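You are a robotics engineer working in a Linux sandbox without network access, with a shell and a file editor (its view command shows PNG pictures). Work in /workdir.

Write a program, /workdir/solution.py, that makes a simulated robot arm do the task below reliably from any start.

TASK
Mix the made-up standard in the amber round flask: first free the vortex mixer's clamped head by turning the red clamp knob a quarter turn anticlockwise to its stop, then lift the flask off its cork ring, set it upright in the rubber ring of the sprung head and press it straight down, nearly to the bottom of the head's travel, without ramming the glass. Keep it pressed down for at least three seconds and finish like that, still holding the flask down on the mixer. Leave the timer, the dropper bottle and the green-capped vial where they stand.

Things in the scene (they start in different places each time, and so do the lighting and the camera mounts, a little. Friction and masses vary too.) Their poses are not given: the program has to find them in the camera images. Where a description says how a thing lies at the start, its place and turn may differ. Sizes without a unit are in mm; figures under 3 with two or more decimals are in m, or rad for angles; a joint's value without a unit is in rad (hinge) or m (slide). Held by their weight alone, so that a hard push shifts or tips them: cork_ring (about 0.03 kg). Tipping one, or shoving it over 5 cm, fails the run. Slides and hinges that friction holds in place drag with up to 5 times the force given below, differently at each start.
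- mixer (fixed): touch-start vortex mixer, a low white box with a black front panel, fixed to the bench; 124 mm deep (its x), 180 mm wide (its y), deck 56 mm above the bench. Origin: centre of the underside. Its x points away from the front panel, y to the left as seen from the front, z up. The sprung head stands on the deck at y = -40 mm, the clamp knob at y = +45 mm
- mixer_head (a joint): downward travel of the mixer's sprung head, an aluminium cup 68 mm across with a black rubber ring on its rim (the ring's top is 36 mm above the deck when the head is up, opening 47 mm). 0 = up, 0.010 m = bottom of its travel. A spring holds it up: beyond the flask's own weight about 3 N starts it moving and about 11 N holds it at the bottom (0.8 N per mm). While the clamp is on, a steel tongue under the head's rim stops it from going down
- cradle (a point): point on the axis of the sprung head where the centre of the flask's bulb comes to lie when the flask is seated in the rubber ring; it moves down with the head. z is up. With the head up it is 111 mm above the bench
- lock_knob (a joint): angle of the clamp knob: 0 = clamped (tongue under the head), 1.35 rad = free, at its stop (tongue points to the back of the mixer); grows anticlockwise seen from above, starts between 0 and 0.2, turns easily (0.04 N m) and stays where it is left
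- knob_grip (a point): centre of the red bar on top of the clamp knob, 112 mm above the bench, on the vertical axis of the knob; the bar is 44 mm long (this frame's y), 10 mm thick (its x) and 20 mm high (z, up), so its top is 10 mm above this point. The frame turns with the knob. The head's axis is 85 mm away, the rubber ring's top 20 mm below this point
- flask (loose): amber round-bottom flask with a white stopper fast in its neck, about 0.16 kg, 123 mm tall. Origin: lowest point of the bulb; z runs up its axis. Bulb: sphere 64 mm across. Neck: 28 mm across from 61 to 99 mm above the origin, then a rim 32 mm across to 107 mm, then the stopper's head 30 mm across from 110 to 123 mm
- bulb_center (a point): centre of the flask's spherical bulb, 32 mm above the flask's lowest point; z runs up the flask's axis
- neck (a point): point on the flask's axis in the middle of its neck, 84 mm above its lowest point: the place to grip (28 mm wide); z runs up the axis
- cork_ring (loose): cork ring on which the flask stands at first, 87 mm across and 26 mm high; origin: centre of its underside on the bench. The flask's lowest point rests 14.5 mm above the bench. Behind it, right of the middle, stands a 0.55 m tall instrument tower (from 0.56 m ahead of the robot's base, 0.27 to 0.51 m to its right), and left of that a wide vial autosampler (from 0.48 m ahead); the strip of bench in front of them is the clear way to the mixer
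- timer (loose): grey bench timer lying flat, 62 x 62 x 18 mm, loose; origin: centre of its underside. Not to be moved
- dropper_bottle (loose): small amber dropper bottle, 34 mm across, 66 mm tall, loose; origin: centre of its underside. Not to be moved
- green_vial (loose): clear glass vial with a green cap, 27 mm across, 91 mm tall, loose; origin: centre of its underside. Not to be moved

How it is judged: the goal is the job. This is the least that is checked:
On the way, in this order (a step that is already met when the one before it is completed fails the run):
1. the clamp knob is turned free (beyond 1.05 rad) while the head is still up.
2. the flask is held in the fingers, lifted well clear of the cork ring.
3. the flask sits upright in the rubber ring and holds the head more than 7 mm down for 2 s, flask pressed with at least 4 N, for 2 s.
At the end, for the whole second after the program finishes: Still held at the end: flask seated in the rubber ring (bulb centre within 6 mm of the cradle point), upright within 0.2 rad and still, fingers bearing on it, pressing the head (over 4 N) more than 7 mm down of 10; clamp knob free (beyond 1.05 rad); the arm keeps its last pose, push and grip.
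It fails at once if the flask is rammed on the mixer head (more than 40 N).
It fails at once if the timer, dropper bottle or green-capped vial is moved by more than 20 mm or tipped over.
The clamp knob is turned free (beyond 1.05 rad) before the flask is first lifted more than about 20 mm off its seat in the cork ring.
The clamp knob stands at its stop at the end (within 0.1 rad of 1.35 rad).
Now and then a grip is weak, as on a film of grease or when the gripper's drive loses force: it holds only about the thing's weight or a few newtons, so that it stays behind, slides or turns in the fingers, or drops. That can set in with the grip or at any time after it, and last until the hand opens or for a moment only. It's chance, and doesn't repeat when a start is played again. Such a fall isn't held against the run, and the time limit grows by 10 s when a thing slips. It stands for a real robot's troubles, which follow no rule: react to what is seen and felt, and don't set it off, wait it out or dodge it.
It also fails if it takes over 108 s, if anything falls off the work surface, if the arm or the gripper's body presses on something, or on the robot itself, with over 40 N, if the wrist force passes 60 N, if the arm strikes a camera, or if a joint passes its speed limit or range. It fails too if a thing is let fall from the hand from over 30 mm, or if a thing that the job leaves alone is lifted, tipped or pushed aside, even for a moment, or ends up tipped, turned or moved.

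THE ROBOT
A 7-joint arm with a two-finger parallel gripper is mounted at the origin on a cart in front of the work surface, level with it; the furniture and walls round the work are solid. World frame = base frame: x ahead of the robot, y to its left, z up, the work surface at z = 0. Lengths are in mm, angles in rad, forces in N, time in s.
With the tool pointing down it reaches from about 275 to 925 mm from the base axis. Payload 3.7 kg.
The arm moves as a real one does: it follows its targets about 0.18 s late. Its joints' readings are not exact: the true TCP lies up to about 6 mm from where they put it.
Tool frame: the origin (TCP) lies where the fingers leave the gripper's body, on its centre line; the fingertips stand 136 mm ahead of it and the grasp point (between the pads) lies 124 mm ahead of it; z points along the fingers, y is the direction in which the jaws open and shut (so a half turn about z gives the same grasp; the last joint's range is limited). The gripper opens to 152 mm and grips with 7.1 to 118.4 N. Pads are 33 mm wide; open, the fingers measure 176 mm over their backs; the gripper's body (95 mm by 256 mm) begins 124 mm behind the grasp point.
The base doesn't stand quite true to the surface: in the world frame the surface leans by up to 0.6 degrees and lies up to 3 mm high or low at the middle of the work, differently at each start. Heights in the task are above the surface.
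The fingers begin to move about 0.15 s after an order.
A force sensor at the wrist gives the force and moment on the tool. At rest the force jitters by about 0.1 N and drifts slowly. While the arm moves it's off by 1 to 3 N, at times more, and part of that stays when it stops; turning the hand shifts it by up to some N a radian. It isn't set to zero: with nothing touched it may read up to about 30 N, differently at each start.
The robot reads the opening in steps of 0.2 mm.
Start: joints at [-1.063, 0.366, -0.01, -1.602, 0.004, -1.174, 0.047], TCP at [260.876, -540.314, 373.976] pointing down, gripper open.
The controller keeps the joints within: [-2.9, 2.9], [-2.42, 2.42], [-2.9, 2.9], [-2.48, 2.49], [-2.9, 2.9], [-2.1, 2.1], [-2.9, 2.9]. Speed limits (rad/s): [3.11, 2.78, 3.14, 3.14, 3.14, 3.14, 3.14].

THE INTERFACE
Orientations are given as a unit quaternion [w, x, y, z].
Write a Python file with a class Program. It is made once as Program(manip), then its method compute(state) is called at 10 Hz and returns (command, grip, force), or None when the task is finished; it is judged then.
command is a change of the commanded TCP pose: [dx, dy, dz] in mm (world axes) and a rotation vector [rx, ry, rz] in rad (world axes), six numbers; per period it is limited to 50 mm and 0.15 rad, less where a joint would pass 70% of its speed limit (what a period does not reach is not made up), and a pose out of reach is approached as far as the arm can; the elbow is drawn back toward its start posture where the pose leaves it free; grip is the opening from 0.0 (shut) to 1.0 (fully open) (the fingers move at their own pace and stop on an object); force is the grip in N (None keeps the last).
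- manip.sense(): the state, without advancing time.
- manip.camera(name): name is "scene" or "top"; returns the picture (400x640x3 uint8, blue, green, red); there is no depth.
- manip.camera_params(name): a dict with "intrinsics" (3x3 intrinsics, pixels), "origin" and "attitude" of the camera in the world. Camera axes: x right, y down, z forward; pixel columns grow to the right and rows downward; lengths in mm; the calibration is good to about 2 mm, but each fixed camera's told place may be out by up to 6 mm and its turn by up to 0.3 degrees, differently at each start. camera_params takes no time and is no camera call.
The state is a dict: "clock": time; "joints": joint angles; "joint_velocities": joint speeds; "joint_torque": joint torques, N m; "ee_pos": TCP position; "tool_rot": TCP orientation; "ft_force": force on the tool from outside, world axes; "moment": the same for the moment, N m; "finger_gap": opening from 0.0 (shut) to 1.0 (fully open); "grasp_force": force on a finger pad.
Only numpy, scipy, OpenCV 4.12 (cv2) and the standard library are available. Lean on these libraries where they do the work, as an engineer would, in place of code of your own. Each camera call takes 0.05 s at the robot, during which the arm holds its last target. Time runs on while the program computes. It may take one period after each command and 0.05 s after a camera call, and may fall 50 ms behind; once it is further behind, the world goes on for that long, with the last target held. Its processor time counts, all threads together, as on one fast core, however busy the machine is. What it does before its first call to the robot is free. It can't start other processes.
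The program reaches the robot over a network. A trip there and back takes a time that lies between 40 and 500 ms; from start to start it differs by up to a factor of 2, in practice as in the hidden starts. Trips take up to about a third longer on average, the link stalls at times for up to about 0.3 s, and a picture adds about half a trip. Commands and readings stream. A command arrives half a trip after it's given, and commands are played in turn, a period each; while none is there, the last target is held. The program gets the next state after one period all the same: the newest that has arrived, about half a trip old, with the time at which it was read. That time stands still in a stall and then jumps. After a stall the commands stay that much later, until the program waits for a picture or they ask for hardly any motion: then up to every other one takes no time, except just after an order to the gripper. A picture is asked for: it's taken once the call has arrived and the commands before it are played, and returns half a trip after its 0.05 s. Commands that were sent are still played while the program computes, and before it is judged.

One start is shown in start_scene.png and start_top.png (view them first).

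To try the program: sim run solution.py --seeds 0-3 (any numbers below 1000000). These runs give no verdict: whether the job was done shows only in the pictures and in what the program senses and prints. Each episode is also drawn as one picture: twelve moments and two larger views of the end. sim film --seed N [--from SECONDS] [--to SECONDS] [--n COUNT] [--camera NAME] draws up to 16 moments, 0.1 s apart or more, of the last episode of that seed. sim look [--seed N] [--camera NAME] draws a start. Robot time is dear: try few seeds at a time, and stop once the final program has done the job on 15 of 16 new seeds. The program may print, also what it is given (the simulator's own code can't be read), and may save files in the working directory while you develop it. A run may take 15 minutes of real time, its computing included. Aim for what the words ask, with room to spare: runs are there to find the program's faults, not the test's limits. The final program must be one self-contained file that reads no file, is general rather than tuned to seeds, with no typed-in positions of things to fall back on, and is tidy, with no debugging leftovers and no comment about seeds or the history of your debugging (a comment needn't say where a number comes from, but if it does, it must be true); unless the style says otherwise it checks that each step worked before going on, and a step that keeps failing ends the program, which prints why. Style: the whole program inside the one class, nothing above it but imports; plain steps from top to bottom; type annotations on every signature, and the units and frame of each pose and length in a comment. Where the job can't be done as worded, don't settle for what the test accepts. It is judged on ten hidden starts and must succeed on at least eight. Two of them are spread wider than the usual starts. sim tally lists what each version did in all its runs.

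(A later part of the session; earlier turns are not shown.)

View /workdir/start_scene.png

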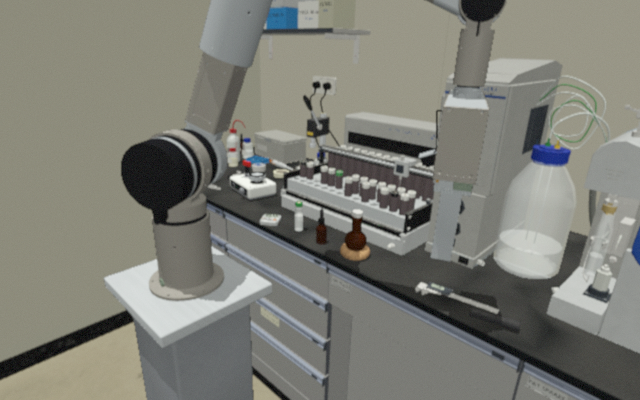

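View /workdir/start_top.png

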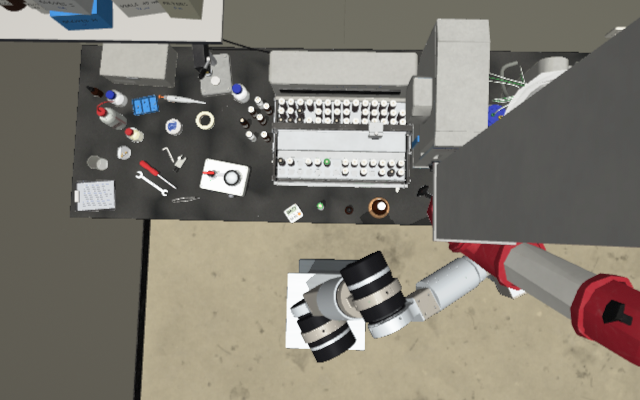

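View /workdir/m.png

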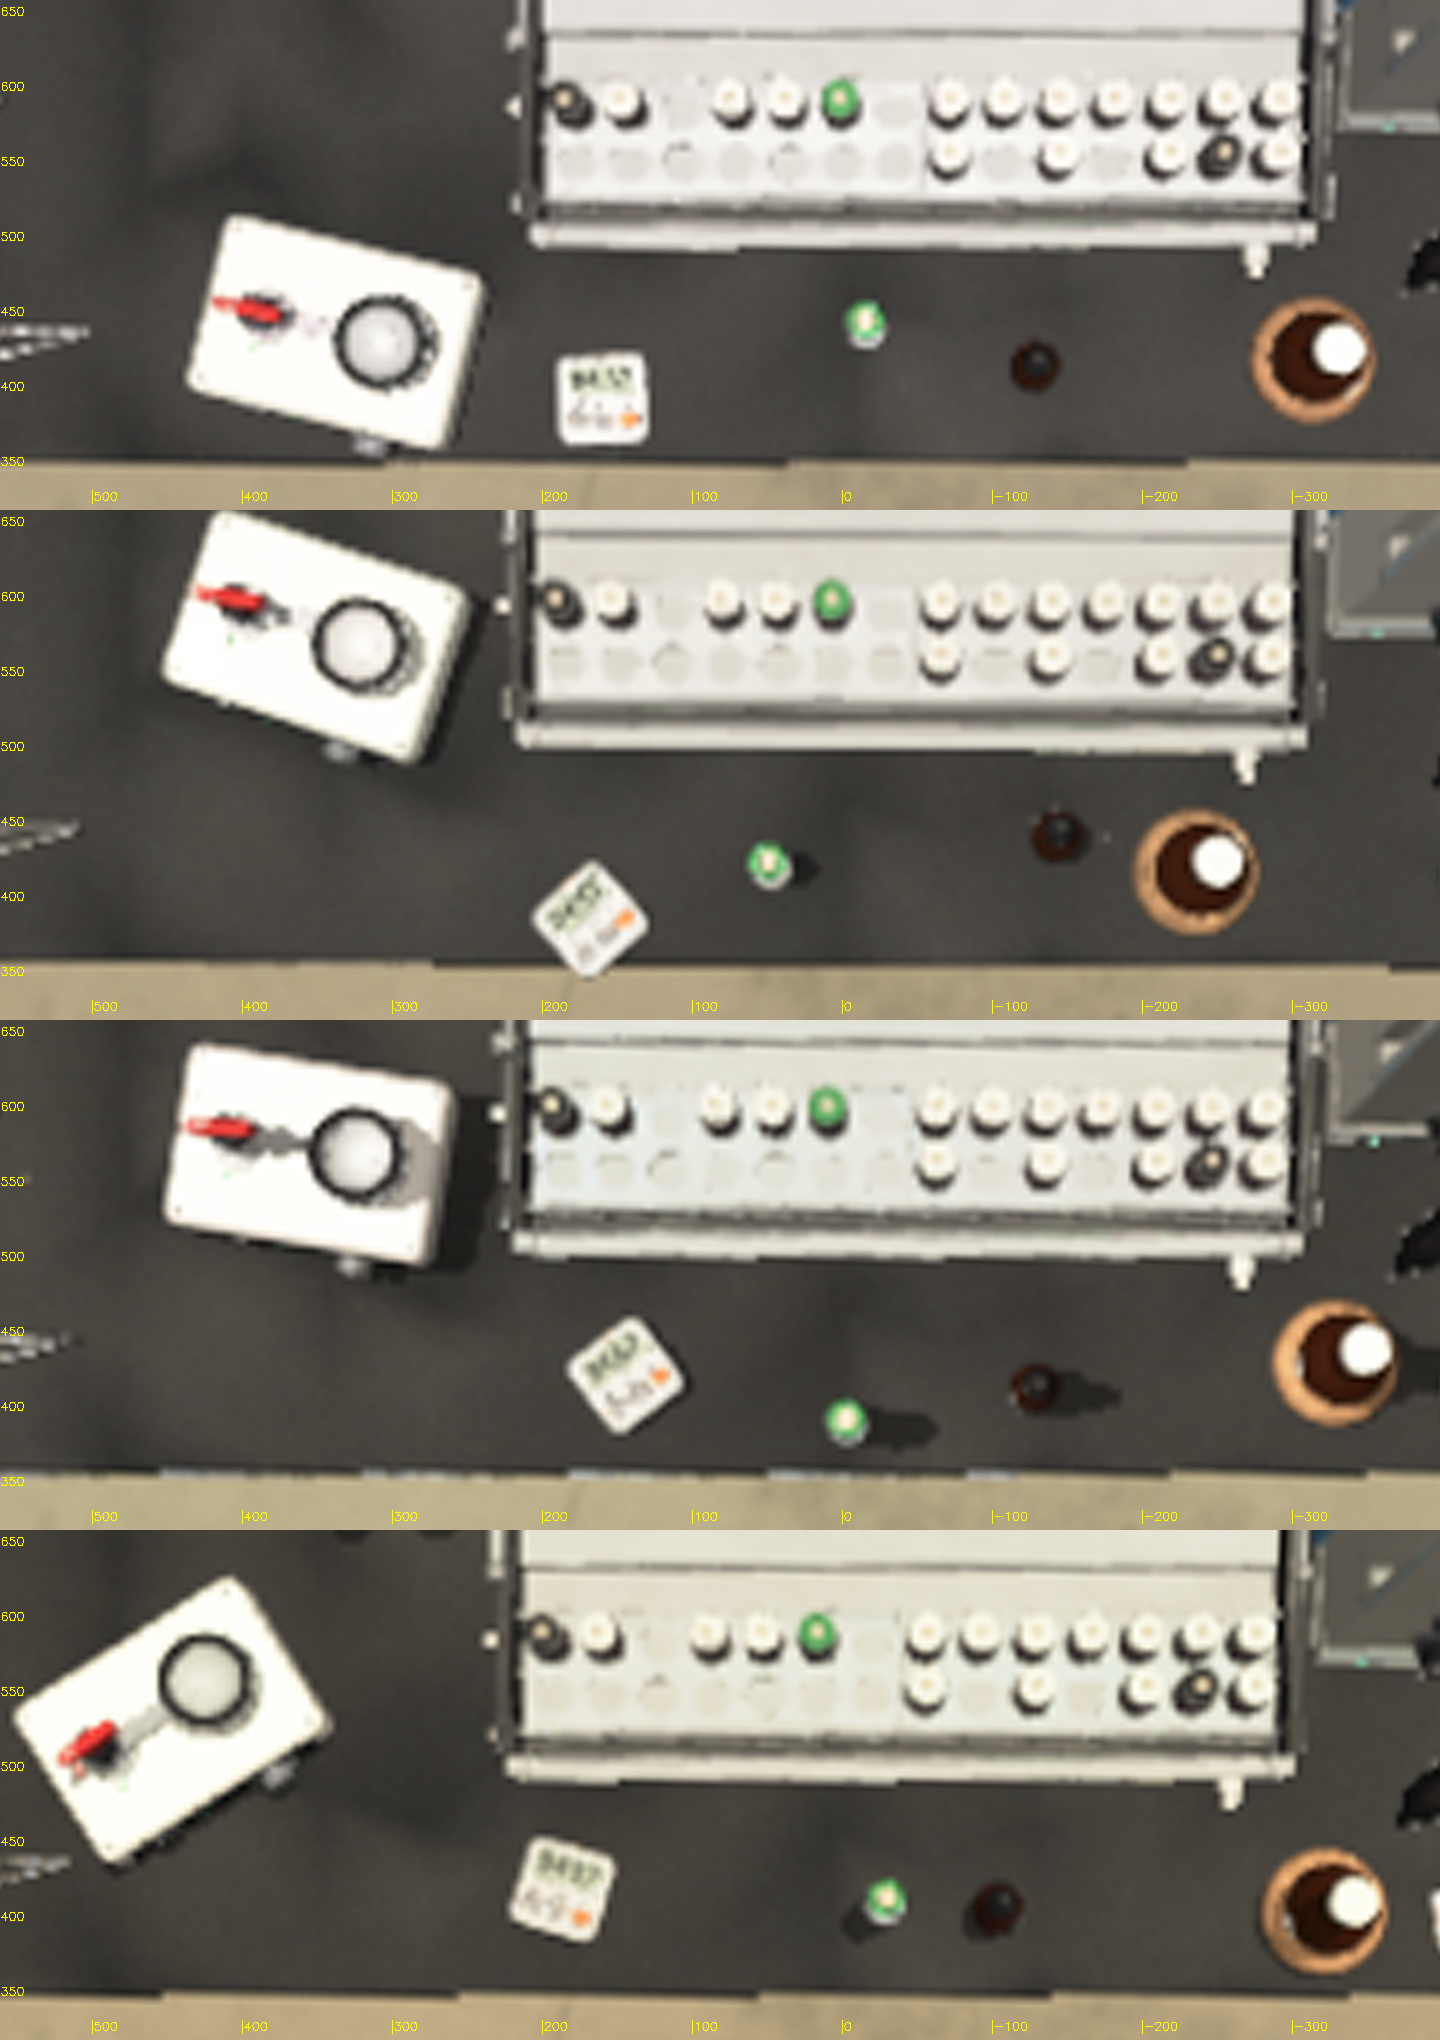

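```bash
cd /workdir; cat > base.py <<'E'
import numpy as np, cv2, pickle, time
from scipy.spatial.transform import Rotation
from scipy.optimize import least_squares
from scipy.ndimage import map_coordinates
class Base:
    def __init__(s,m):
        s.m=m; s.script=None; s.log=[]; s.pics=[]; s.gap=152.; s.force=20.
    def compute(s,st):
        s.st=st
        if s.script is None:
            s.pos=st['ee_pos'].copy(); s.rot=Rotation.from_quat(st['tool_rot'],scalar_first=True); s.script=s.run()
        try: c=next(s.script)
        except StopIteration:
            pickle.dump((s.log,s.pics),open('d/x_%d.pkl'%time.time_ns(),'wb')); return None
        s.log.append(dict(st,cmd=s.pos.copy(),gapc=s.gap,tag=getattr(s,'tag','')))
        return c,s.gap/152,s.force
    def down(s,yaw): return Rotation.from_euler('xz',[np.pi,yaw])
    def step(s,pos,rot=None):
        rot=s.rot if rot is None else rot
        c=np.r_[pos-s.pos,(rot*s.rot.inv()).as_rotvec()]; s.pos=np.array(pos,float); s.rot=rot
        yield c
    def wait(s,n):
        for _ in range(n): yield np.zeros(6)
    def move(s,pos,rot=None,v=250,w=.9):
        rot=s.rot if rot is None else rot
        p0,r0=s.pos.copy(),s.rot; rv=(rot*r0.inv()).as_rotvec(); d=np.array(pos)-p0
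        n=int(np.ceil(15*max(np.linalg.norm(d)/v,np.linalg.norm(rv)/w,.1)))
        for i in range(1,n+1):
            u=i/n;u=u*u*(3-2*u)
            yield from s.step(p0+u*d,Rotation.from_rotvec(u*rv)*r0)
    def snap(s,n):
        im=s.m.camera(n); s.pics.append((n,im,s.m.camera_params(n),s.m.sense())); return im
    def plan(s,im,p,z,c,half,res):
        Rm=Rotation.from_quat(p['attitude'],scalar_first=True).as_matrix()
        A=np.array([[res,0,c[0]-half],[0,res,c[1]-half],[0,0,z]])-np.outer(p['origin'],[0,0,1])
        n=int(2*half/res)+1
        return cv2.warpPerspective(im.astype(np.float32),p['intrinsics']@Rm.T@A,(n,n),flags=cv2.INTER_LINEAR|cv2.WARP_INVERSE_MAP)
    def mixer(s,im,p):
        c=np.zeros(2);half=950;res=2
        v=s.plan(im,p,92,c,half,res); g=v.mean(2)
        r=np.hypot(*np.mgrid[-21:22,-21:22])*res
        t=cv2.GaussianBlur(((r<26)|(r>33)).astype(np.float32),(0,0),1)
        sc=cv2.matchTemplate(g,t,cv2.TM_CCOEFF_NORMED)
        _,best,_,loc=cv2.minMaxLoc(sc); head=(np.array(loc)+21)*res-half
        v=s.plan(im,p,92,head,50,.5).mean(2)
        r=np.hypot(*np.mgrid[-70:71,-70:71])*.5
        t=cv2.GaussianBlur(((r<26)|(r>33)).astype(np.float32),(0,0),4)
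        _,b2,_,loc=cv2.minMaxLoc(cv2.matchTemplate(v,t,cv2.TM_CCOEFF_NORMED)); head=head+(np.array(loc)+70)*.5-50
        v=s.plan(im,p,116,head,125,1); red=np.clip(v[...,2]-v[...,:2].max(2)-30,0,None)
        yy,xx=np.mgrid[-125:126,-125:126]; red*=np.abs(np.hypot(xx,yy)-85)<35
        red=np.minimum(red,.6*red.max())
        M=cv2.moments(red); knob=head+np.array([M['m10'],M['m01']])/M['m00']-125
        bar=.5*np.arctan2(2*M['mu11'],M['mu20']-M['mu02'])
        d=knob-head; yaw=np.arctan2(d[1],d[0])-np.pi/2
        ang=(bar-yaw)%np.pi-np.pi/2
        cen=(knob*40+head*45)/85
        v=s.plan(im,p,56,cen,120,.5).mean(2); 
        n,lab,stt,_=cv2.connectedComponentsWithStats((v>.75*np.percentile(v,90)).astype(np.uint8)); k=1+stt[1:,4].argmax()
        rc=cv2.minAreaRect(cv2.findNonZero((lab==k).astype(np.uint8)))
        s.dbg=(best,b2,np.linalg.norm(d),np.array(rc[0])*.5-120,np.array(rc[1])*.5,(np.radians(rc[2])-yaw+np.pi/4)%(np.pi/2)-np.pi/4)
        return head,knob,yaw,ang
E
cat > t.py <<'E'
from base import *
import glob
np.set_printoptions(precision=2,suppress=True)
b=Base(None)
for f in sorted(glob.glob('d/g_*')):
    d=pickle.load(open(f,'rb'));t=time.time();r=b.mixer(d['top'][0],d['top_p']);print(*[np.round(x,3) for x in r+b.dbg],round(time.time()-t,2))
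E
python3 t.py
```

```text
[432. 305.] [451.97 387.61] -0.237 0.011 0.844 0.82 84.988 [-0.12  1.08] [176.99 121.1 ] -0.006 0.08
[570. 320.] [597.61 400.44] -0.331 0.165 0.867 0.857 85.045 [-0.75  1.63] [177.88 122.53] 0.004 0.07
[570.  321.5] [584.51 406.88] -0.168 0.139 0.808 0.807 86.599 [0.23 2.68] [176.19 121.52] 0.005 0.07
[559. 423.] [515.54 495.07] 0.543 0.126 0.828 0.836 84.155 [ 0.34 -0.4 ] [121.97 178.55] 0.022 0.1
[505.  296.5] [497.8  380.56] 0.085 0.159 0.89 0.88 84.371 [-0.66  0.33] [122.34 177.91] 0.014 0.1
[452.  308.5] [461.81 394.28] -0.114 0.23 0.917 0.898 86.339 [-0.26 -0.4 ] [177.06 121.51] 0.013 0.1
[575.5 334. ] [572.36 417.8 ] 0.038 0.021 0.896 0.865 83.86 [-0.36  0.63] [124.43 178.51] 0.01 0.1
[508.  333.5] [524.22 417.47] -0.191 0.189 0.885 0.865 85.523 [0.5  1.05] [177.   121.06] 0.015 0.1
```

```bash
cd /workdir; cat > e1.tail <<'E'
class Program(Base):
    def run(s):
        np.set_printoptions(precision=2,suppress=True)
        im=s.snap('top'); head,knob,yaw,ang=s.mixer(im,s.m.camera_params('top'))
        print(head,knob,yaw,ang)
        s.gap=40
        yield from s.move([-50,-570,520],s.down(-2.5)); yield from s.wait(6); s.snap('scene')
        s.gap=0
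        yield from s.move([-50,-570,520],s.down(-.93)); yield from s.wait(6); s.snap('scene')
        yield from s.move([280,-400,400],s.down(-.93))
        s.tag='go'
        y=yaw+ang-np.pi/2 if yaw>0 else yaw+ang+np.pi/2
        yield from s.move([*knob,330],s.down(y))
        yield from s.move([*knob,122+136+12]); yield from s.wait(10); s.snap('scene'); s.snap('top')
        f0=s.st['ft_force']; s.tag='probe'
        for i in range(110):
            yield from s.step(s.pos-[0,0,.25])
            if s.st['ft_force'][2]-f0[2]>3: break
        yield from s.wait(10); z=s.st['ee_pos'][2]; print(z,s.pos,s.st['ft_force']-f0)
        yield from s.move(s.pos+[0,0,5]); s.gap=70; s.tag='open'
        yield from s.wait(15)
        yield from s.move([*knob,z-16]); yield from s.wait(8)
        s.tag='close'; s.gap=0; s.force=7.1; yield from s.wait(25)
        s.tag='shift'
        for k in (2,-4):
            yield from s.move(s.pos+k*s.rot.apply([0,1,0])); yield from s.wait(12)
        s.snap('scene')
E
cat base.py e1.tail > e1.py; sim run e1.py --seeds 0; ls pics
cat > show.py <<'E'
import pickle,glob,sys,numpy as np,cv2
from scipy.spatial.transform import Rotation as R
np.set_printoptions(precision=2,suppress=True,linewidth=200)
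log,pics=pickle.load(open(sorted(glob.glob('d/x_*'))[int(sys.argv[1])],'rb'))
k=int(sys.argv[2]); tags=sys.argv[3:]
for i,l in enumerate(log):
    if i%k==0 and (not tags or l['tag'] in tags):
        print('%.2f'%l['clock'],l['tag'],l['cmd'],l['ee_pos']-l['cmd'],'yaw %.3f'%R.from_quat(l['tool_rot'],scalar_first=True).as_euler('xyz')[2],'F',l['ft_force']-log[0]['ft_force'],'M',np.round((l['moment']-log[0]['moment'])*1000),'gap %.1f gf %.1f q7 %.2f'%(l['finger_gap']*152,l['grasp_force'],l['joints'][6]))
for i,p in enumerate(pics): cv2.imwrite(f'p{i}.png',cv2.resize(p[1],None,fx=2,fy=2,interpolation=cv2.INTER_CUBIC))
E
python3 show.py -1 2
```

```text
seed 0: ran (29.21 s, 0.08 s of it while the program computed)
  peaks (forces smoothed over 0.04 s; joint_speed as a share of its limit): {'wrist_N': 21.77, 'joint_speed': 0.27}
  printed:
    [570. 320.] [597.61 400.44] -0.33058971823404737 0.16445692493356745
    266.88081445908716 [597.61 400.44 265.25] [-2.9  -0.68  9.9 ]
seed 0 drawn, picture: /workdir/pics/film_9_0.png
1 run
film_9_0.png
0.00  [ 259.1  -540.18  374.07] [ 1.71  0.17 -0.81] yaw -1.121 F [0. 0. 0.] M [0. 0. 0.] gap 152.0 gf 0.0 q7 0.05
0.48  [ 246.33 -541.41  380.1 ] [14.48  1.4  -6.84] yaw -1.121 F [ 0.01 -0.13 -0.19] M [-2.  5. -2.] gap 152.0 gf 0.0 q7 0.05
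0.68  [ 223.14 -543.65  391.05] [ 37.67   3.63 -17.79] yaw -1.126 F [ 0.27  0.19 -0.02] M [ 28. -65.   4.] gap 138.0 gf 0.0 q7 0.05
0.88  [ 191.97 -546.66  405.76] [ 57.92   6.02 -28.87] yaw -1.175 F [ 0.1  -0.37 -1.08] M [ 18. -73.  -0.] gap 94.2 gf 0.0 q7 0.08
1.08  [ 155.29 -550.2   423.08] [ 70.35   7.59 -34.12] yaw -1.277 F [0.32 1.05 0.37] M [ 28. -22.   8.] gap 49.3 gf 0.0 q7 0.14
1.28  [ 115.54 -554.03  441.85] [ 79.84   8.1  -38.15] yaw -1.410 F [-0.37  0.1   0.07] M [ 68. -32.  25.] gap 40.1 gf 0.0 q7 0.21
1.48  [  75.17 -557.92  460.9 ] [ 84.45   8.46 -40.26] yaw -1.569 F [1.24 0.35 0.51] M [ 94. -36.  32.] gap 39.9 gf 0.0 q7 0.30
1.68  [  36.65 -561.64  479.09] [ 83.8    8.35 -39.89] yaw -1.743 F [ 0.53 -0.42 -0.43] M [125. -41.  35.] gap 39.9 gf 0.0 q7 0.40
1.88  [   2.42 -564.94  495.25] [ 77.87   7.78 -37.07] yaw -1.921 F [ 1.49 -0.78 -0.46] M [156. -61.  30.] gap 39.9 gf 0.0 q7 0.50
2.08  [ -25.07 -567.59  508.23] [ 66.67   6.75 -31.81] yaw -2.092 F [ 0.62 -0.95 -0.21] M [171. -71.  35.] gap 39.9 gf 0.0 q7 0.59
2.28  [ -43.36 -569.36  516.86] [ 50.06   5.71 -22.81] yaw -2.246 F [1.68 0.05 0.45] M [ 208. -101.   13.] gap 39.9 gf 0.0 q7 0.68
2.48  [ -50. -570.  520.] [ 28.08   4.66 -10.22] yaw -2.371 F [ 0.28 -1.35 -0.2 ] M [ 219. -105.    6.] gap 39.9 gf 0.0 q7 0.75
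2.68  [ -50. -570.  520.] [8.17 3.03 0.3 ] yaw -2.459 F [ 0.72 -1.11 -0.12] M [ 237. -130.   -1.] gap 39.9 gf 0.0 q7 0.80
2.88  [ -50. -570.  520.] [-1.18  1.31  1.25] yaw -2.500 F [ 0.49 -1.6   0.04] M [221. -92.  -3.] gap 39.9 gf 0.0 q7 0.83
3.08  [ -50. -570.  520.] [ 1.29 -0.78  0.04] yaw -2.501 F [ 1.51 -0.85 -0.02] M [ 229. -174.    5.] gap 39.9 gf 0.0 q7 0.84
3.57  [ -50. -570.  520.] [ 0.35 -2.13  0.67] yaw -2.500 F [ 1.01 -1.34 -0.14] M [ 246. -167.   -4.] gap 39.9 gf 0.0 q7 0.85
3.77  [ -50. -570.  520.] [ 0.04 -0.59  0.91] yaw -2.499 F [ 1.01 -1.26 -0.14] M [ 233. -164.   -5.] gap 39.9 gf 0.0 q7 0.85
3.97  [ -50. -570.  520.] [ 0.19 -0.11  0.76] yaw -2.474 F [ 0.94 -1.27 -0.25] M [ 218. -171.   -3.] gap 6.0 gf 0.0 q7 0.83
4.17  [ -50. -570.  520.] [0.1  0.18 0.79] yaw -2.409 F [ 0.96 -1.77 -0.1 ] M [ 209. -152.    7.] gap 0.5 gf 0.0 q7 0.77
4.37  [ -50. -570.  520.] [0.03 0.38 0.8 ] yaw -2.312 F [ 0.57 -0.89 -0.52] M [ 201. -127.    8.] gap 0.5 gf 0.0 q7 0.68
4.57  [ -50. -570.  520.] [0.03 0.59 0.81] yaw -2.184 F [ 1.46 -0.7  -0.42] M [ 187. -109.   15.] gap 0.5 gf 0.0 q7 0.55
4.77  [ -50. -570.  520.] [0.02 0.78 0.82] yaw -2.033 F [ 0.3  -1.62  0.03] M [166. -72.  28.] gap 0.5 gf 0.0 q7 0.41
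4.97  [ -50. -570.  520.] [0.02 0.95 0.84] yaw -1.867 F [ 1.11 -0.55  0.32] M [136. -39.  37.] gap 0.5 gf 0.0 q7 0.25
5.17  [ -50. -570.  520.] [0.03 1.08 0.85] yaw -1.695 F [ 0.09 -1.6  -0.93] M [109. -21.  26.] gap 0.5 gf 0.0 q7 0.09
5.37  [ -50. -570.  520.] [0.04 1.18 0.85] yaw -1.523 F [ 0.36 -0.21  0.18] M [83. -8. 35.] gap 0.5 gf 0.0 q7 -0.08
5.57  [ -50. -570.  520.] [0.05 1.25 0.86] yaw -1.360 F [-0.11 -0.59  0.51] M [51.  3. 21.] gap 0.5 gf 0.0 q7 -0.24
5.77  [ -50. -570.  520.] [0.06 1.29 0.87] yaw -1.214 F [ 0.57 -0.42  0.1 ] M [14. 14. 11.] gap 0.5 gf 0.0 q7 -0.38
5.97  [ -50. -570.  520.] [0.08 1.31 0.88] yaw -1.091 F [ 0.64 -0.12  0.82] M [-18.  16.   4.] gap 0.5 gf 0.0 q7 -0.50
6.17  [ -50. -570.  520.] [0.11 1.3  0.88] yaw -1.000 F [-0.58 -0.11  0.32] M [-36.  11.  -6.] gap 0.5 gf 0.0 q7 -0.59
6.37  [ -50. -570.  520.] [0.1  0.6  0.86] yaw -0.947 F [-0.41 -0.19 -0.01] M [-46.  12.  -4.] gap 0.5 gf 0.0 q7 -0.64
6.57  [ -50. -570.  520.] [0.08 0.05 0.86] yaw -0.932 F [-0.5  -0.15 -0.13] M [-28.  11.  -7.] gap 0.5 gf 0.0 q7 -0.66
6.77  [ -48.33 -569.14  519.39] [-3.1  -0.62  1.53] yaw -0.932 F [-0.37 -0.05 -0.1 ] M [-38.  16. -12.] gap 0.5 gf 0.0 q7 -0.66
7.26  [ -35.82 -562.7   514.84] [-14.86  -6.28   6.31] yaw -0.930 F [-0.39  0.25 -0.07] M [-23.   0.  -9.] gap 0.5 gf 0.0 q7 -0.66
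7.46  [ -13.   -550.94  506.55] [-35.55 -18.77  14.58] yaw -0.927 F [-0.66  0.81 -0.01] M [ -4.  27. -13.] gap 0.5 gf 0.0 q7 -0.66
7.66  [  17.84 -535.05  495.33] [-54.84 -30.89  18.49] yaw -0.930 F [-1.32 -0.6  -0.47] M [-76.  65.  -6.] gap 0.5 gf 0.0 q7 -0.64
7.86  [  54.41 -516.21  482.03] [-70.07 -36.9   25.32] yaw -0.931 F [-0.01  0.06  1.25] M [-56.  44. -13.] gap 0.5 gf 0.0 q7 -0.60
8.06  [  94.42 -495.6   467.48] [-82.31 -41.23  30.06] yaw -0.936 F [-0.85  0.52 -0.48] M [-28.  56. -10.] gap 0.5 gf 0.0 q7 -0.55
8.26  [ 135.58 -474.4   452.52] [-87.76 -44.25  32.17] yaw -0.936 F [ 0.41 -0.66  0.05] M [-44.  24. -14.] gap 0.5 gf 0.0 q7 -0.47
8.46  [ 175.59 -453.79  437.97] [-88.2  -44.73  32.46] yaw -0.936 F [-1.31  0.06  0.61] M [-31.  15. -13.] gap 0.5 gf 0.0 q7 -0.39
8.66  [ 212.16 -434.95  424.67] [-83.67 -42.59  30.91] yaw -0.936 F [-0.14 -2.07 -1.13] M [-32.  17. -10.] gap 0.5 gf 0.0 q7 -0.30
8.86  [ 243.   -419.06  413.45] [-74.15 -37.75  27.52] yaw -0.936 F [-1.12  0.07 -1.61] M [-22.   9. -13.] gap 0.5 gf 0.0 q7 -0.20
9.06  [ 265.82 -407.3   405.16] [-59.66 -30.09  22.57] yaw -0.936 F [-1.16 -0.59  0.21] M [-24.   2. -10.] gap 0.5 gf 0.0 q7 -0.12
9.26  [ 278.33 -400.86  400.61] [-40.48 -19.22  18.16] yaw -0.937 F [0.26 0.07 0.  ] M [-5. -7. -4.] gap 0.5 gf 0.0 q7 -0.04
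9.46 go [ 280.35 -399.12  399.92] [-18.56  -8.43  11.79] yaw -0.935 F [-0.11 -0.11  0.83] M [ 12.  -5. -18.] gap 0.5 gf 0.0 q7 0.02
9.66 go [ 283.05 -392.31  399.33] [-5.87 -8.85  3.93] yaw -0.928 F [ 0.47 -0.52  0.1 ] M [-21. -18.  -5.] gap 0.5 gf 0.0 q7 0.05
9.86 go [ 288.24 -379.22  398.18] [ -5.99 -19.11   2.61] yaw -0.923 F [-0.61 -0.11 -0.15] M [-44.   6. -18.] gap 0.5 gf 0.0 q7 0.05
10.06 go [ 295.72 -360.39  396.54] [-12.69 -33.12   1.75] yaw -0.910 F [-0.36  0.62  0.28] M [-70.  17. -13.] gap 0.5 gf 0.0 q7 0.05
10.26 go [ 305.25 -336.37  394.44] [-17.62 -45.46   1.15] yaw -0.872 F [-1.5  -0.04 -0.86] M [-91.  -1. -31.] gap 0.5 gf 0.0 q7 0.03
10.46 go [ 316.62 -307.7   391.93] [-22.35 -56.02   4.92] yaw -0.818 F [-1.08 -0.82 -0.26] M [-179.   90.  -19.] gap 0.5 gf 0.0 q7 0.01
10.66 go [ 329.63 -274.93  389.06] [-27.2  -65.57   6.4 ] yaw -0.756 F [ 0.31 -1.21  0.71] M [-87. -13. -42.] gap 0.5 gf 0.0 q7 -0.01
10.86 go [ 344.04 -238.61  385.89] [-29.67 -73.39   7.13] yaw -0.673 F [-1.35 -1.19 -0.28] M [-101.   -4.  -45.] gap 0.5 gf 0.0 q7 -0.03
11.06 go [ 359.64 -199.29  382.45] [-31.44 -79.86   7.76] yaw -0.577 F [-0.09  0.22  0.25] M [-121.  -20.  -49.] gap 0.5 gf 0.0 q7 -0.05
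11.26 go [ 376.22 -157.5   378.79] [-33.82 -85.93   8.35] yaw -0.472 F [-1.5  -1.21  0.49] M [-138.  -23.  -72.] gap 0.5 gf 0.0 q7 -0.07
11.46 go [ 393.56 -113.8   374.97] [-35.73 -90.85   8.82] yaw -0.359 F [-0.51 -1.07 -1.02] M [-155.  -44.  -80.] gap 0.5 gf 0.0 q7 -0.08
11.66 go [411.44 -68.74 371.03] [-37.19 -94.64   9.2 ] yaw -0.238 F [-0.89 -1.53  1.16] M [-173.  -62.  -99.] gap 0.5 gf 0.0 q7 -0.09
11.86 go [429.65 -22.86 367.02] [-38.28 -97.11  10.04] yaw -0.112 F [-2.68 -1.83  0.56] M [-184.  -84. -118.] gap 0.5 gf 0.0 q7 -0.11
12.06 go [447.96  23.3  362.98] [-40.18 -97.4   12.83] yaw 0.017 F [-1.23  0.31 -0.29] M [-190. -121. -130.] gap 0.5 gf 0.0 q7 -0.12
12.26 go [466.17  69.18 358.97] [-45.06 -96.31   9.6 ] yaw 0.148 F [-2.13  1.02 -0.35] M [-218.  -77. -156.] gap 0.5 gf 0.0 q7 -0.13
12.46 go [484.05 114.25 355.03] [-44.9  -96.12   9.63] yaw 0.283 F [-2.75  0.03  1.1 ] M [-230. -175. -173.] gap 0.5 gf 0.0 q7 -0.14
12.66 go [501.39 157.95 351.21] [-44.24 -94.54   9.68] yaw 0.417 F [-1.65 -1.78  0.43] M [-227. -208. -186.] gap 0.5 gf 0.0 q7 -0.16
12.86 go [517.97 199.73 347.55] [-42.71 -91.52   9.64] yaw 0.549 F [-2.39 -1.3  -0.44] M [-223. -229. -200.] gap 0.5 gf 0.0 q7 -0.19
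13.06 go [533.57 239.06 344.11] [-39.55 -86.58   9.51] yaw 0.678 F [-1.7  -1.18  0.63] M [-216. -247. -224.] gap 0.5 gf 0.0 q7 -0.23
13.26 go [547.98 275.38 340.94] [-37.23 -80.82   9.27] yaw 0.801 F [-1.81 -0.71  0.15] M [-223. -280. -224.] gap 0.5 gf 0.0 q7 -0.27
13.46 go [560.98 308.14 338.07] [-34.36 -73.95   8.86] yaw 0.917 F [-1.58 -0.97  1.58] M [-197. -297. -237.] gap 0.5 gf 0.0 q7 -0.31
13.66 go [572.36 336.81 335.56] [-31.33 -65.85   8.33] yaw 1.024 F [-1.78 -2.   -0.  ] M [-182. -328. -237.] gap 0.5 gf 0.0 q7 -0.36
13.86 go [581.89 360.83 333.46] [-27.8  -56.54   7.71] yaw 1.122 F [-2.38 -1.67 -0.06] M [-157. -342. -244.] gap 0.5 gf 0.0 q7 -0.41
14.06 go [589.36 379.67 331.82] [-23.8  -45.41   7.14] yaw 1.209 F [-1.77 -0.87  0.61] M [-166. -320. -247.] gap 0.5 gf 0.0 q7 -0.46
14.26 go [594.56 392.76 330.67] [-17.09 -31.86   5.05] yaw 1.285 F [-1.24 -1.9  -0.85] M [ -70. -365. -256.] gap 0.5 gf 0.0 q7 -0.51
14.46 go [597.26 399.57 330.08] [ -9.93 -21.47   2.59] yaw 1.338 F [-1.16 -2.27 -0.24] M [-124. -407. -243.] gap 0.5 gf 0.0 q7 -0.55
14.66 go [597.61 400.44 320.62] [-4.   -9.58 10.82] yaw 1.377 F [-1.75 -2.13 -0.11] M [ -86. -397. -250.] gap 0.5 gf 0.0 q7 -0.58
14.86 go [597.61 400.44 279.38] [ 0.17 -3.17 51.7 ] yaw 1.400 F [-1.68 -2.23 -0.33] M [ -75. -379. -245.] gap 0.5 gf 0.0 q7 -0.60
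15.06 go [597.61 400.44 270.  ] [ 2.07 -0.78 53.86] yaw 1.404 F [-0.96 -1.47  3.61] M [ -48. -450. -248.] gap 0.5 gf 0.0 q7 -0.61
15.26 go [597.61 400.44 270.  ] [ 2.92  0.24 20.03] yaw 1.404 F [-1.32 -2.34 -1.28] M [-123. -387. -247.] gap 0.5 gf 0.0 q7 -0.62
15.46 go [597.61 400.44 270.  ] [ 0.99 -0.28  2.55] yaw 1.404 F [-1.11 -1.88 -0.34] M [-118. -374. -247.] gap 0.5 gf 0.0 q7 -0.63
15.66 go [597.61 400.44 270.  ] [ 0.02 -0.48  1.66] yaw 1.405 F [-0.73 -2.37 -0.2 ] M [-106. -393. -257.] gap 0.5 gf 0.0 q7 -0.63
15.86 go [597.61 400.44 270.  ] [-1.55 -1.4  -0.48] yaw 1.405 F [-1.09 -2.04 -0.17] M [-104. -391. -249.] gap 0.5 gf 0.0 q7 -0.64
16.06 probe [597.61 400.44 269.75] [-1.97 -1.64 -1.08] yaw 1.405 F [-0.93 -2.43  0.08] M [-105. -393. -252.] gap 0.5 gf 0.0 q7 -0.65
16.82 probe [597.61 400.44 269.25] [ 0.18 -0.21  1.45] yaw 1.405 F [-1.2  -2.14 -0.03] M [-110. -381. -253.] gap 0.5 gf 0.0 q7 -0.66
17.02 probe [597.61 400.44 268.75] [ 0.19 -0.31  2.28] yaw 1.405 F [-1.15 -2.22  0.63] M [-113. -383. -255.] gap 0.5 gf 0.0 q7 -0.67
17.22 probe [597.61 400.44 268.25] [-0.13 -0.43  1.49] yaw 1.405 F [-1.22 -2.27 -0.11] M [-109. -386. -249.] gap 0.5 gf 0.0 q7 -0.67
17.42 probe [597.61 400.44 267.75] [ 0.03 -0.2   1.64] yaw 1.405 F [-1.31 -2.35 -0.16] M [-107. -393. -252.] gap 0.5 gf 0.0 q7 -0.68
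17.62 probe [597.61 400.44 267.25] [ 0.05 -0.26  1.76] yaw 1.405 F [-1.25 -2.3  -0.17] M [-122. -389. -246.] gap 0.5 gf 0.0 q7 -0.68
17.82 probe [597.61 400.44 266.75] [ 0.06 -0.3   1.76] yaw 1.405 F [-1.46 -2.4   0.04] M [-113. -376. -250.] gap 0.5 gf 0.0 q7 -0.69
18.02 probe [597.61 400.44 266.25] [ 0.06 -0.3   1.77] yaw 1.405 F [-1.58 -2.16 -0.06] M [-103. -387. -249.] gap 0.5 gf 0.0 q7 -0.69
18.22 probe [597.61 400.44 265.75] [ 0.06 -0.3   1.77] yaw 1.405 F [-1.31 -2.4   0.1 ] M [-112. -385. -253.] gap 0.5 gf 0.0 q7 -0.70
18.42 probe [597.61 400.44 265.25] [ 0.07 -0.3   1.79] yaw 1.405 F [-1.46 -2.23  1.58] M [ -76. -332. -257.] gap 0.5 gf 0.8 q7 -0.70
18.62 probe [597.61 400.44 265.25] [ 0.08 -0.25  1.72] yaw 1.405 F [-1.99 -2.27  5.62] M [ -24. -163. -241.] gap 0.5 gf 2.7 q7 -0.70
18.82 probe [597.61 400.44 265.25] [ 0.11 -0.22  1.67] yaw 1.405 F [-3.18 -2.64  9.09] M [-135.  190. -233.] gap 0.5 gf 4.5 q7 -0.71
19.02 probe [597.61 400.44 265.25] [ 0.1  -0.21  1.66] yaw 1.405 F [-3.29 -2.99  9.44] M [-158.  252. -221.] gap 0.5 gf 4.7 q7 -0.71
19.22 probe [597.61 400.44 265.25] [ 0.1  -0.2   1.65] yaw 1.405 F [-3.47 -2.86  9.6 ] M [-191.  301. -227.] gap 0.5 gf 4.7 q7 -0.71
19.42 probe [597.61 400.44 265.25] [ 0.1  -0.19  1.64] yaw 1.405 F [-3.71 -3.16  9.95] M [-233.  367. -230.] gap 0.5 gf 4.8 q7 -0.72
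19.62 probe [597.61 400.44 270.25] [ 0.09 -0.18 -3.37] yaw 1.405 F [-3.88 -3.15 10.07] M [-252.  426. -216.] gap 0.5 gf 4.9 q7 -0.72
19.82 open [597.61 400.44 270.25] [ 0.09 -0.18 -3.3 ] yaw 1.405 F [-4.05 -3.92  3.66] M [-503.  394. -208.] gap 0.5 gf 1.7 q7 -0.72
20.02 open [597.61 400.44 270.25] [ 1.41  0.78 -1.69] yaw 1.405 F [-1.21 -2.01 -0.09] M [-110. -382. -241.] gap 0.5 gf 0.0 q7 -0.72
20.22 open [597.61 400.44 270.25] [ 0.57  0.11 -0.93] yaw 1.405 F [-1.48 -2.18  0.29] M [-109. -377. -244.] gap 33.9 gf 0.0 q7 -0.72
20.42 open [597.61 400.44 270.25] [ 0.23 -0.16 -0.5 ] yaw 1.405 F [-1.2  -2.19  0.04] M [-121. -389. -256.] gap 68.3 gf 0.0 q7 -0.73
20.62 open [597.61 400.44 270.25] [ 0.11 -0.26 -0.12] yaw 1.405 F [-1.01 -2.15 -0.13] M [-102. -395. -253.] gap 69.9 gf 0.0 q7 -0.73
20.82 open [597.61 400.44 270.25] [ 0.07 -0.29  0.22] yaw 1.405 F [-1.09 -2.15 -0.02] M [-107. -385. -245.] gap 69.9 gf 0.0 q7 -0.73
21.02 open [597.61 400.44 270.25] [ 0.06 -0.29  0.53] yaw 1.405 F [-1.29 -2.05  0.08] M [-108. -392. -252.] gap 69.9 gf 0.0 q7 -0.73
21.22 open [597.61 400.44 260.57] [ 0.07 -0.3  10.5 ] yaw 1.405 F [-0.9  -2.26  0.15] M [-105. -390. -245.] gap 69.9 gf 0.0 q7 -0.73
21.42 open [597.61 400.44 250.88] [ 0.08 -0.29 20.45] yaw 1.405 F [-1.25 -1.93  0.1 ] M [-105. -389. -255.] gap 69.9 gf 0.0 q7 -0.73
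21.62 open [597.61 400.44 250.88] [ 2.04  0.91 18.24] yaw 1.404 F [-0.23 -1.01  2.08] M [ -34. -484. -250.] gap 69.9 gf 0.0 q7 -0.73
21.82 open [597.61 400.44 250.88] [1.03 0.4  3.94] yaw 1.404 F [-0.72 -1.94 -0.7 ] M [-119. -355. -254.] gap 69.9 gf 0.0 q7 -0.73
22.02 open [597.61 400.44 250.88] [ 0.48 -0.04  1.61] yaw 1.405 F [-1.14 -2.07  0.19] M [-101. -384. -249.] gap 69.9 gf 0.0 q7 -0.74
22.22 close [597.61 400.44 250.88] [ 0.23 -0.2   1.39] yaw 1.405 F [-1.17 -2.16  0.29] M [-103. -385. -248.] gap 69.9 gf 0.0 q7 -0.74
22.42 close [597.61 400.44 250.88] [ 0.12 -0.26  1.42] yaw 1.405 F [-1.24 -2.08  0.3 ] M [-107. -380. -240.] gap 69.9 gf 0.0 q7 -0.74
22.62 close [597.61 400.44 250.88] [-0.08 -0.39  0.18] yaw 1.405 F [-1.33 -2.18  0.19] M [-106. -389. -250.] gap 57.8 gf 0.0 q7 -0.74
22.82 close [597.61 400.44 250.88] [-1.23  0.11 -0.02] yaw 1.405 F [-16.77  -2.88  11.46] M [-1021.  3975.     1.] gap 17.7 gf 7.1 q7 -0.74
23.02 close [597.61 400.44 250.88] [-2.14  0.46 -0.1 ] yaw 1.406 F [-16.43  -6.49  14.04] M [-1205.  3856.   -14.] gap 15.4 gf 7.2 q7 -0.74
23.22 close [597.61 400.44 250.88] [-2.21  0.45 -0.06] yaw 1.407 F [-15.53  -5.71  11.85] M [-915. 3700.  -18.] gap 15.4 gf 7.1 q7 -0.74
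23.42 close [597.61 400.44 250.88] [-2.43  0.46 -0.07] yaw 1.406 F [-16.28  -5.78  11.87] M [-994. 3809.  -22.] gap 14.7 gf 7.2 q7 -0.74
23.62 close [597.61 400.44 250.88] [-2.56  0.46 -0.06] yaw 1.406 F [-16.22  -5.68  10.98] M [-949. 3793.  -29.] gap 14.4 gf 7.2 q7 -0.74
23.82 close [597.61 400.44 250.88] [-2.67  0.47 -0.05] yaw 1.406 F [-16.14  -5.63  10.19] M [-925. 3782.  -28.] gap 14.2 gf 7.2 q7 -0.74
24.02 close [597.61 400.44 250.88] [-2.78  0.47 -0.05] yaw 1.406 F [-16.26  -5.32   9.38] M [-894. 3766.  -31.] gap 14.0 gf 7.2 q7 -0.74
24.22 close [597.61 400.44 250.88] [-2.88  0.48 -0.04] yaw 1.406 F [-15.97  -5.23   9.12] M [-868. 3757.  -24.] gap 13.8 gf 7.2 q7 -0.74
24.42 close [597.61 400.44 250.88] [-2.97  0.48 -0.03] yaw 1.406 F [-16.05  -5.22   8.34] M [-835. 3751.  -34.] gap 13.5 gf 7.2 q7 -0.74
24.62 close [597.61 400.44 250.88] [-3.05  0.48 -0.02] yaw 1.406 F [-16.02  -4.94   7.74] M [-803. 3737.  -27.] gap 13.3 gf 7.2 q7 -0.74
24.82 shift [599.58 400.11 250.88] [-5.1   0.82 -0.01] yaw 1.406 F [-16.2   -5.02   7.15] M [-783. 3731.  -34.] gap 13.1 gf 7.2 q7 -0.74
25.02 shift [599.58 400.11 250.88] [-5.13  0.8  -0.04] yaw 1.407 F [-16.29  -4.61   9.31] M [-658. 3758.  -41.] gap 13.1 gf 7.2 q7 -0.74
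25.22 shift [599.58 400.11 250.88] [-5.11  0.92 -1.18] yaw 1.408 F [-14.65   0.29  15.11] M [ 810. 3450.  -89.] gap 12.8 gf 7.1 q7 -0.75
25.42 shift [599.58 400.11 250.88] [-5.33  1.04 -1.63] yaw 1.408 F [-15.34  -0.77  14.62] M [ 416. 3570.  -68.] gap 12.2 gf 7.2 q7 -0.75
25.62 shift [599.58 400.11 250.88] [-5.33  1.04 -1.64] yaw 1.408 F [-15.16  -0.94  15.57] M [ 428. 3551.  -71.] gap 12.2 gf 7.1 q7 -0.75
25.82 shift [599.58 400.11 250.88] [-5.32  1.04 -1.64] yaw 1.408 F [-15.28  -0.87  15.61] M [ 430. 3538.  -75.] gap 12.2 gf 7.1 q7 -0.75
26.02 shift [599.58 400.11 250.88] [-5.32  1.04 -1.64] yaw 1.409 F [-15.18  -0.87  15.58] M [ 435. 3537.  -74.] gap 12.2 gf 7.1 q7 -0.75
26.22 shift [595.63 400.78 250.88] [-1.31  0.24 -1.63] yaw 1.408 F [-14.89   0.85  14.98] M [ 910. 3431.  -83.] gap 12.4 gf 7.1 q7 -0.75
26.42 shift [595.63 400.78 250.88] [-1.44  0.25 -1.64] yaw 1.407 F [-14.39   0.03  14.95] M [ 748. 3386.  -78.] gap 11.9 gf 7.0 q7 -0.75
26.62 shift [595.63 400.78 250.88] [-2.2   0.83 -1.6 ] yaw 1.409 F [-16.18  -4.79  11.7 ] M [-709. 3721.  -49.] gap 10.3 gf 7.1 q7 -0.75
26.82 shift [595.63 400.78 250.88] [-2.33  0.89 -1.57] yaw 1.409 F [-15.6   -5.01   9.74] M [-745. 3602.  -55.] gap 10.3 gf 7.1 q7 -0.75
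26.92 shift [595.63 400.78 250.88] [-2.34  0.9  -1.56] yaw 1.409 F [-15.58  -4.85   9.35] M [-709. 3581.  -49.] gap 10.3 gf 7.1 q7 -0.75
27.22 shift [595.63 400.78 250.88] [-2.35  0.89 -1.55] yaw 1.409 F [-15.47  -4.58   8.61] M [-629. 3531.  -53.] gap 10.3 gf 7.1 q7 -0.75
27.42 shift [595.63 400.78 250.88] [-2.37  0.89 -1.54] yaw 1.409 F [-15.34  -4.33   8.39] M [-582. 3505.  -46.] gap 10.3 gf 7.1 q7 -0.75
```

View /workdir/p1.png

View /workdir/p2.png

View /workdir/pics/film_9_0.png

View /workdir/p4.png

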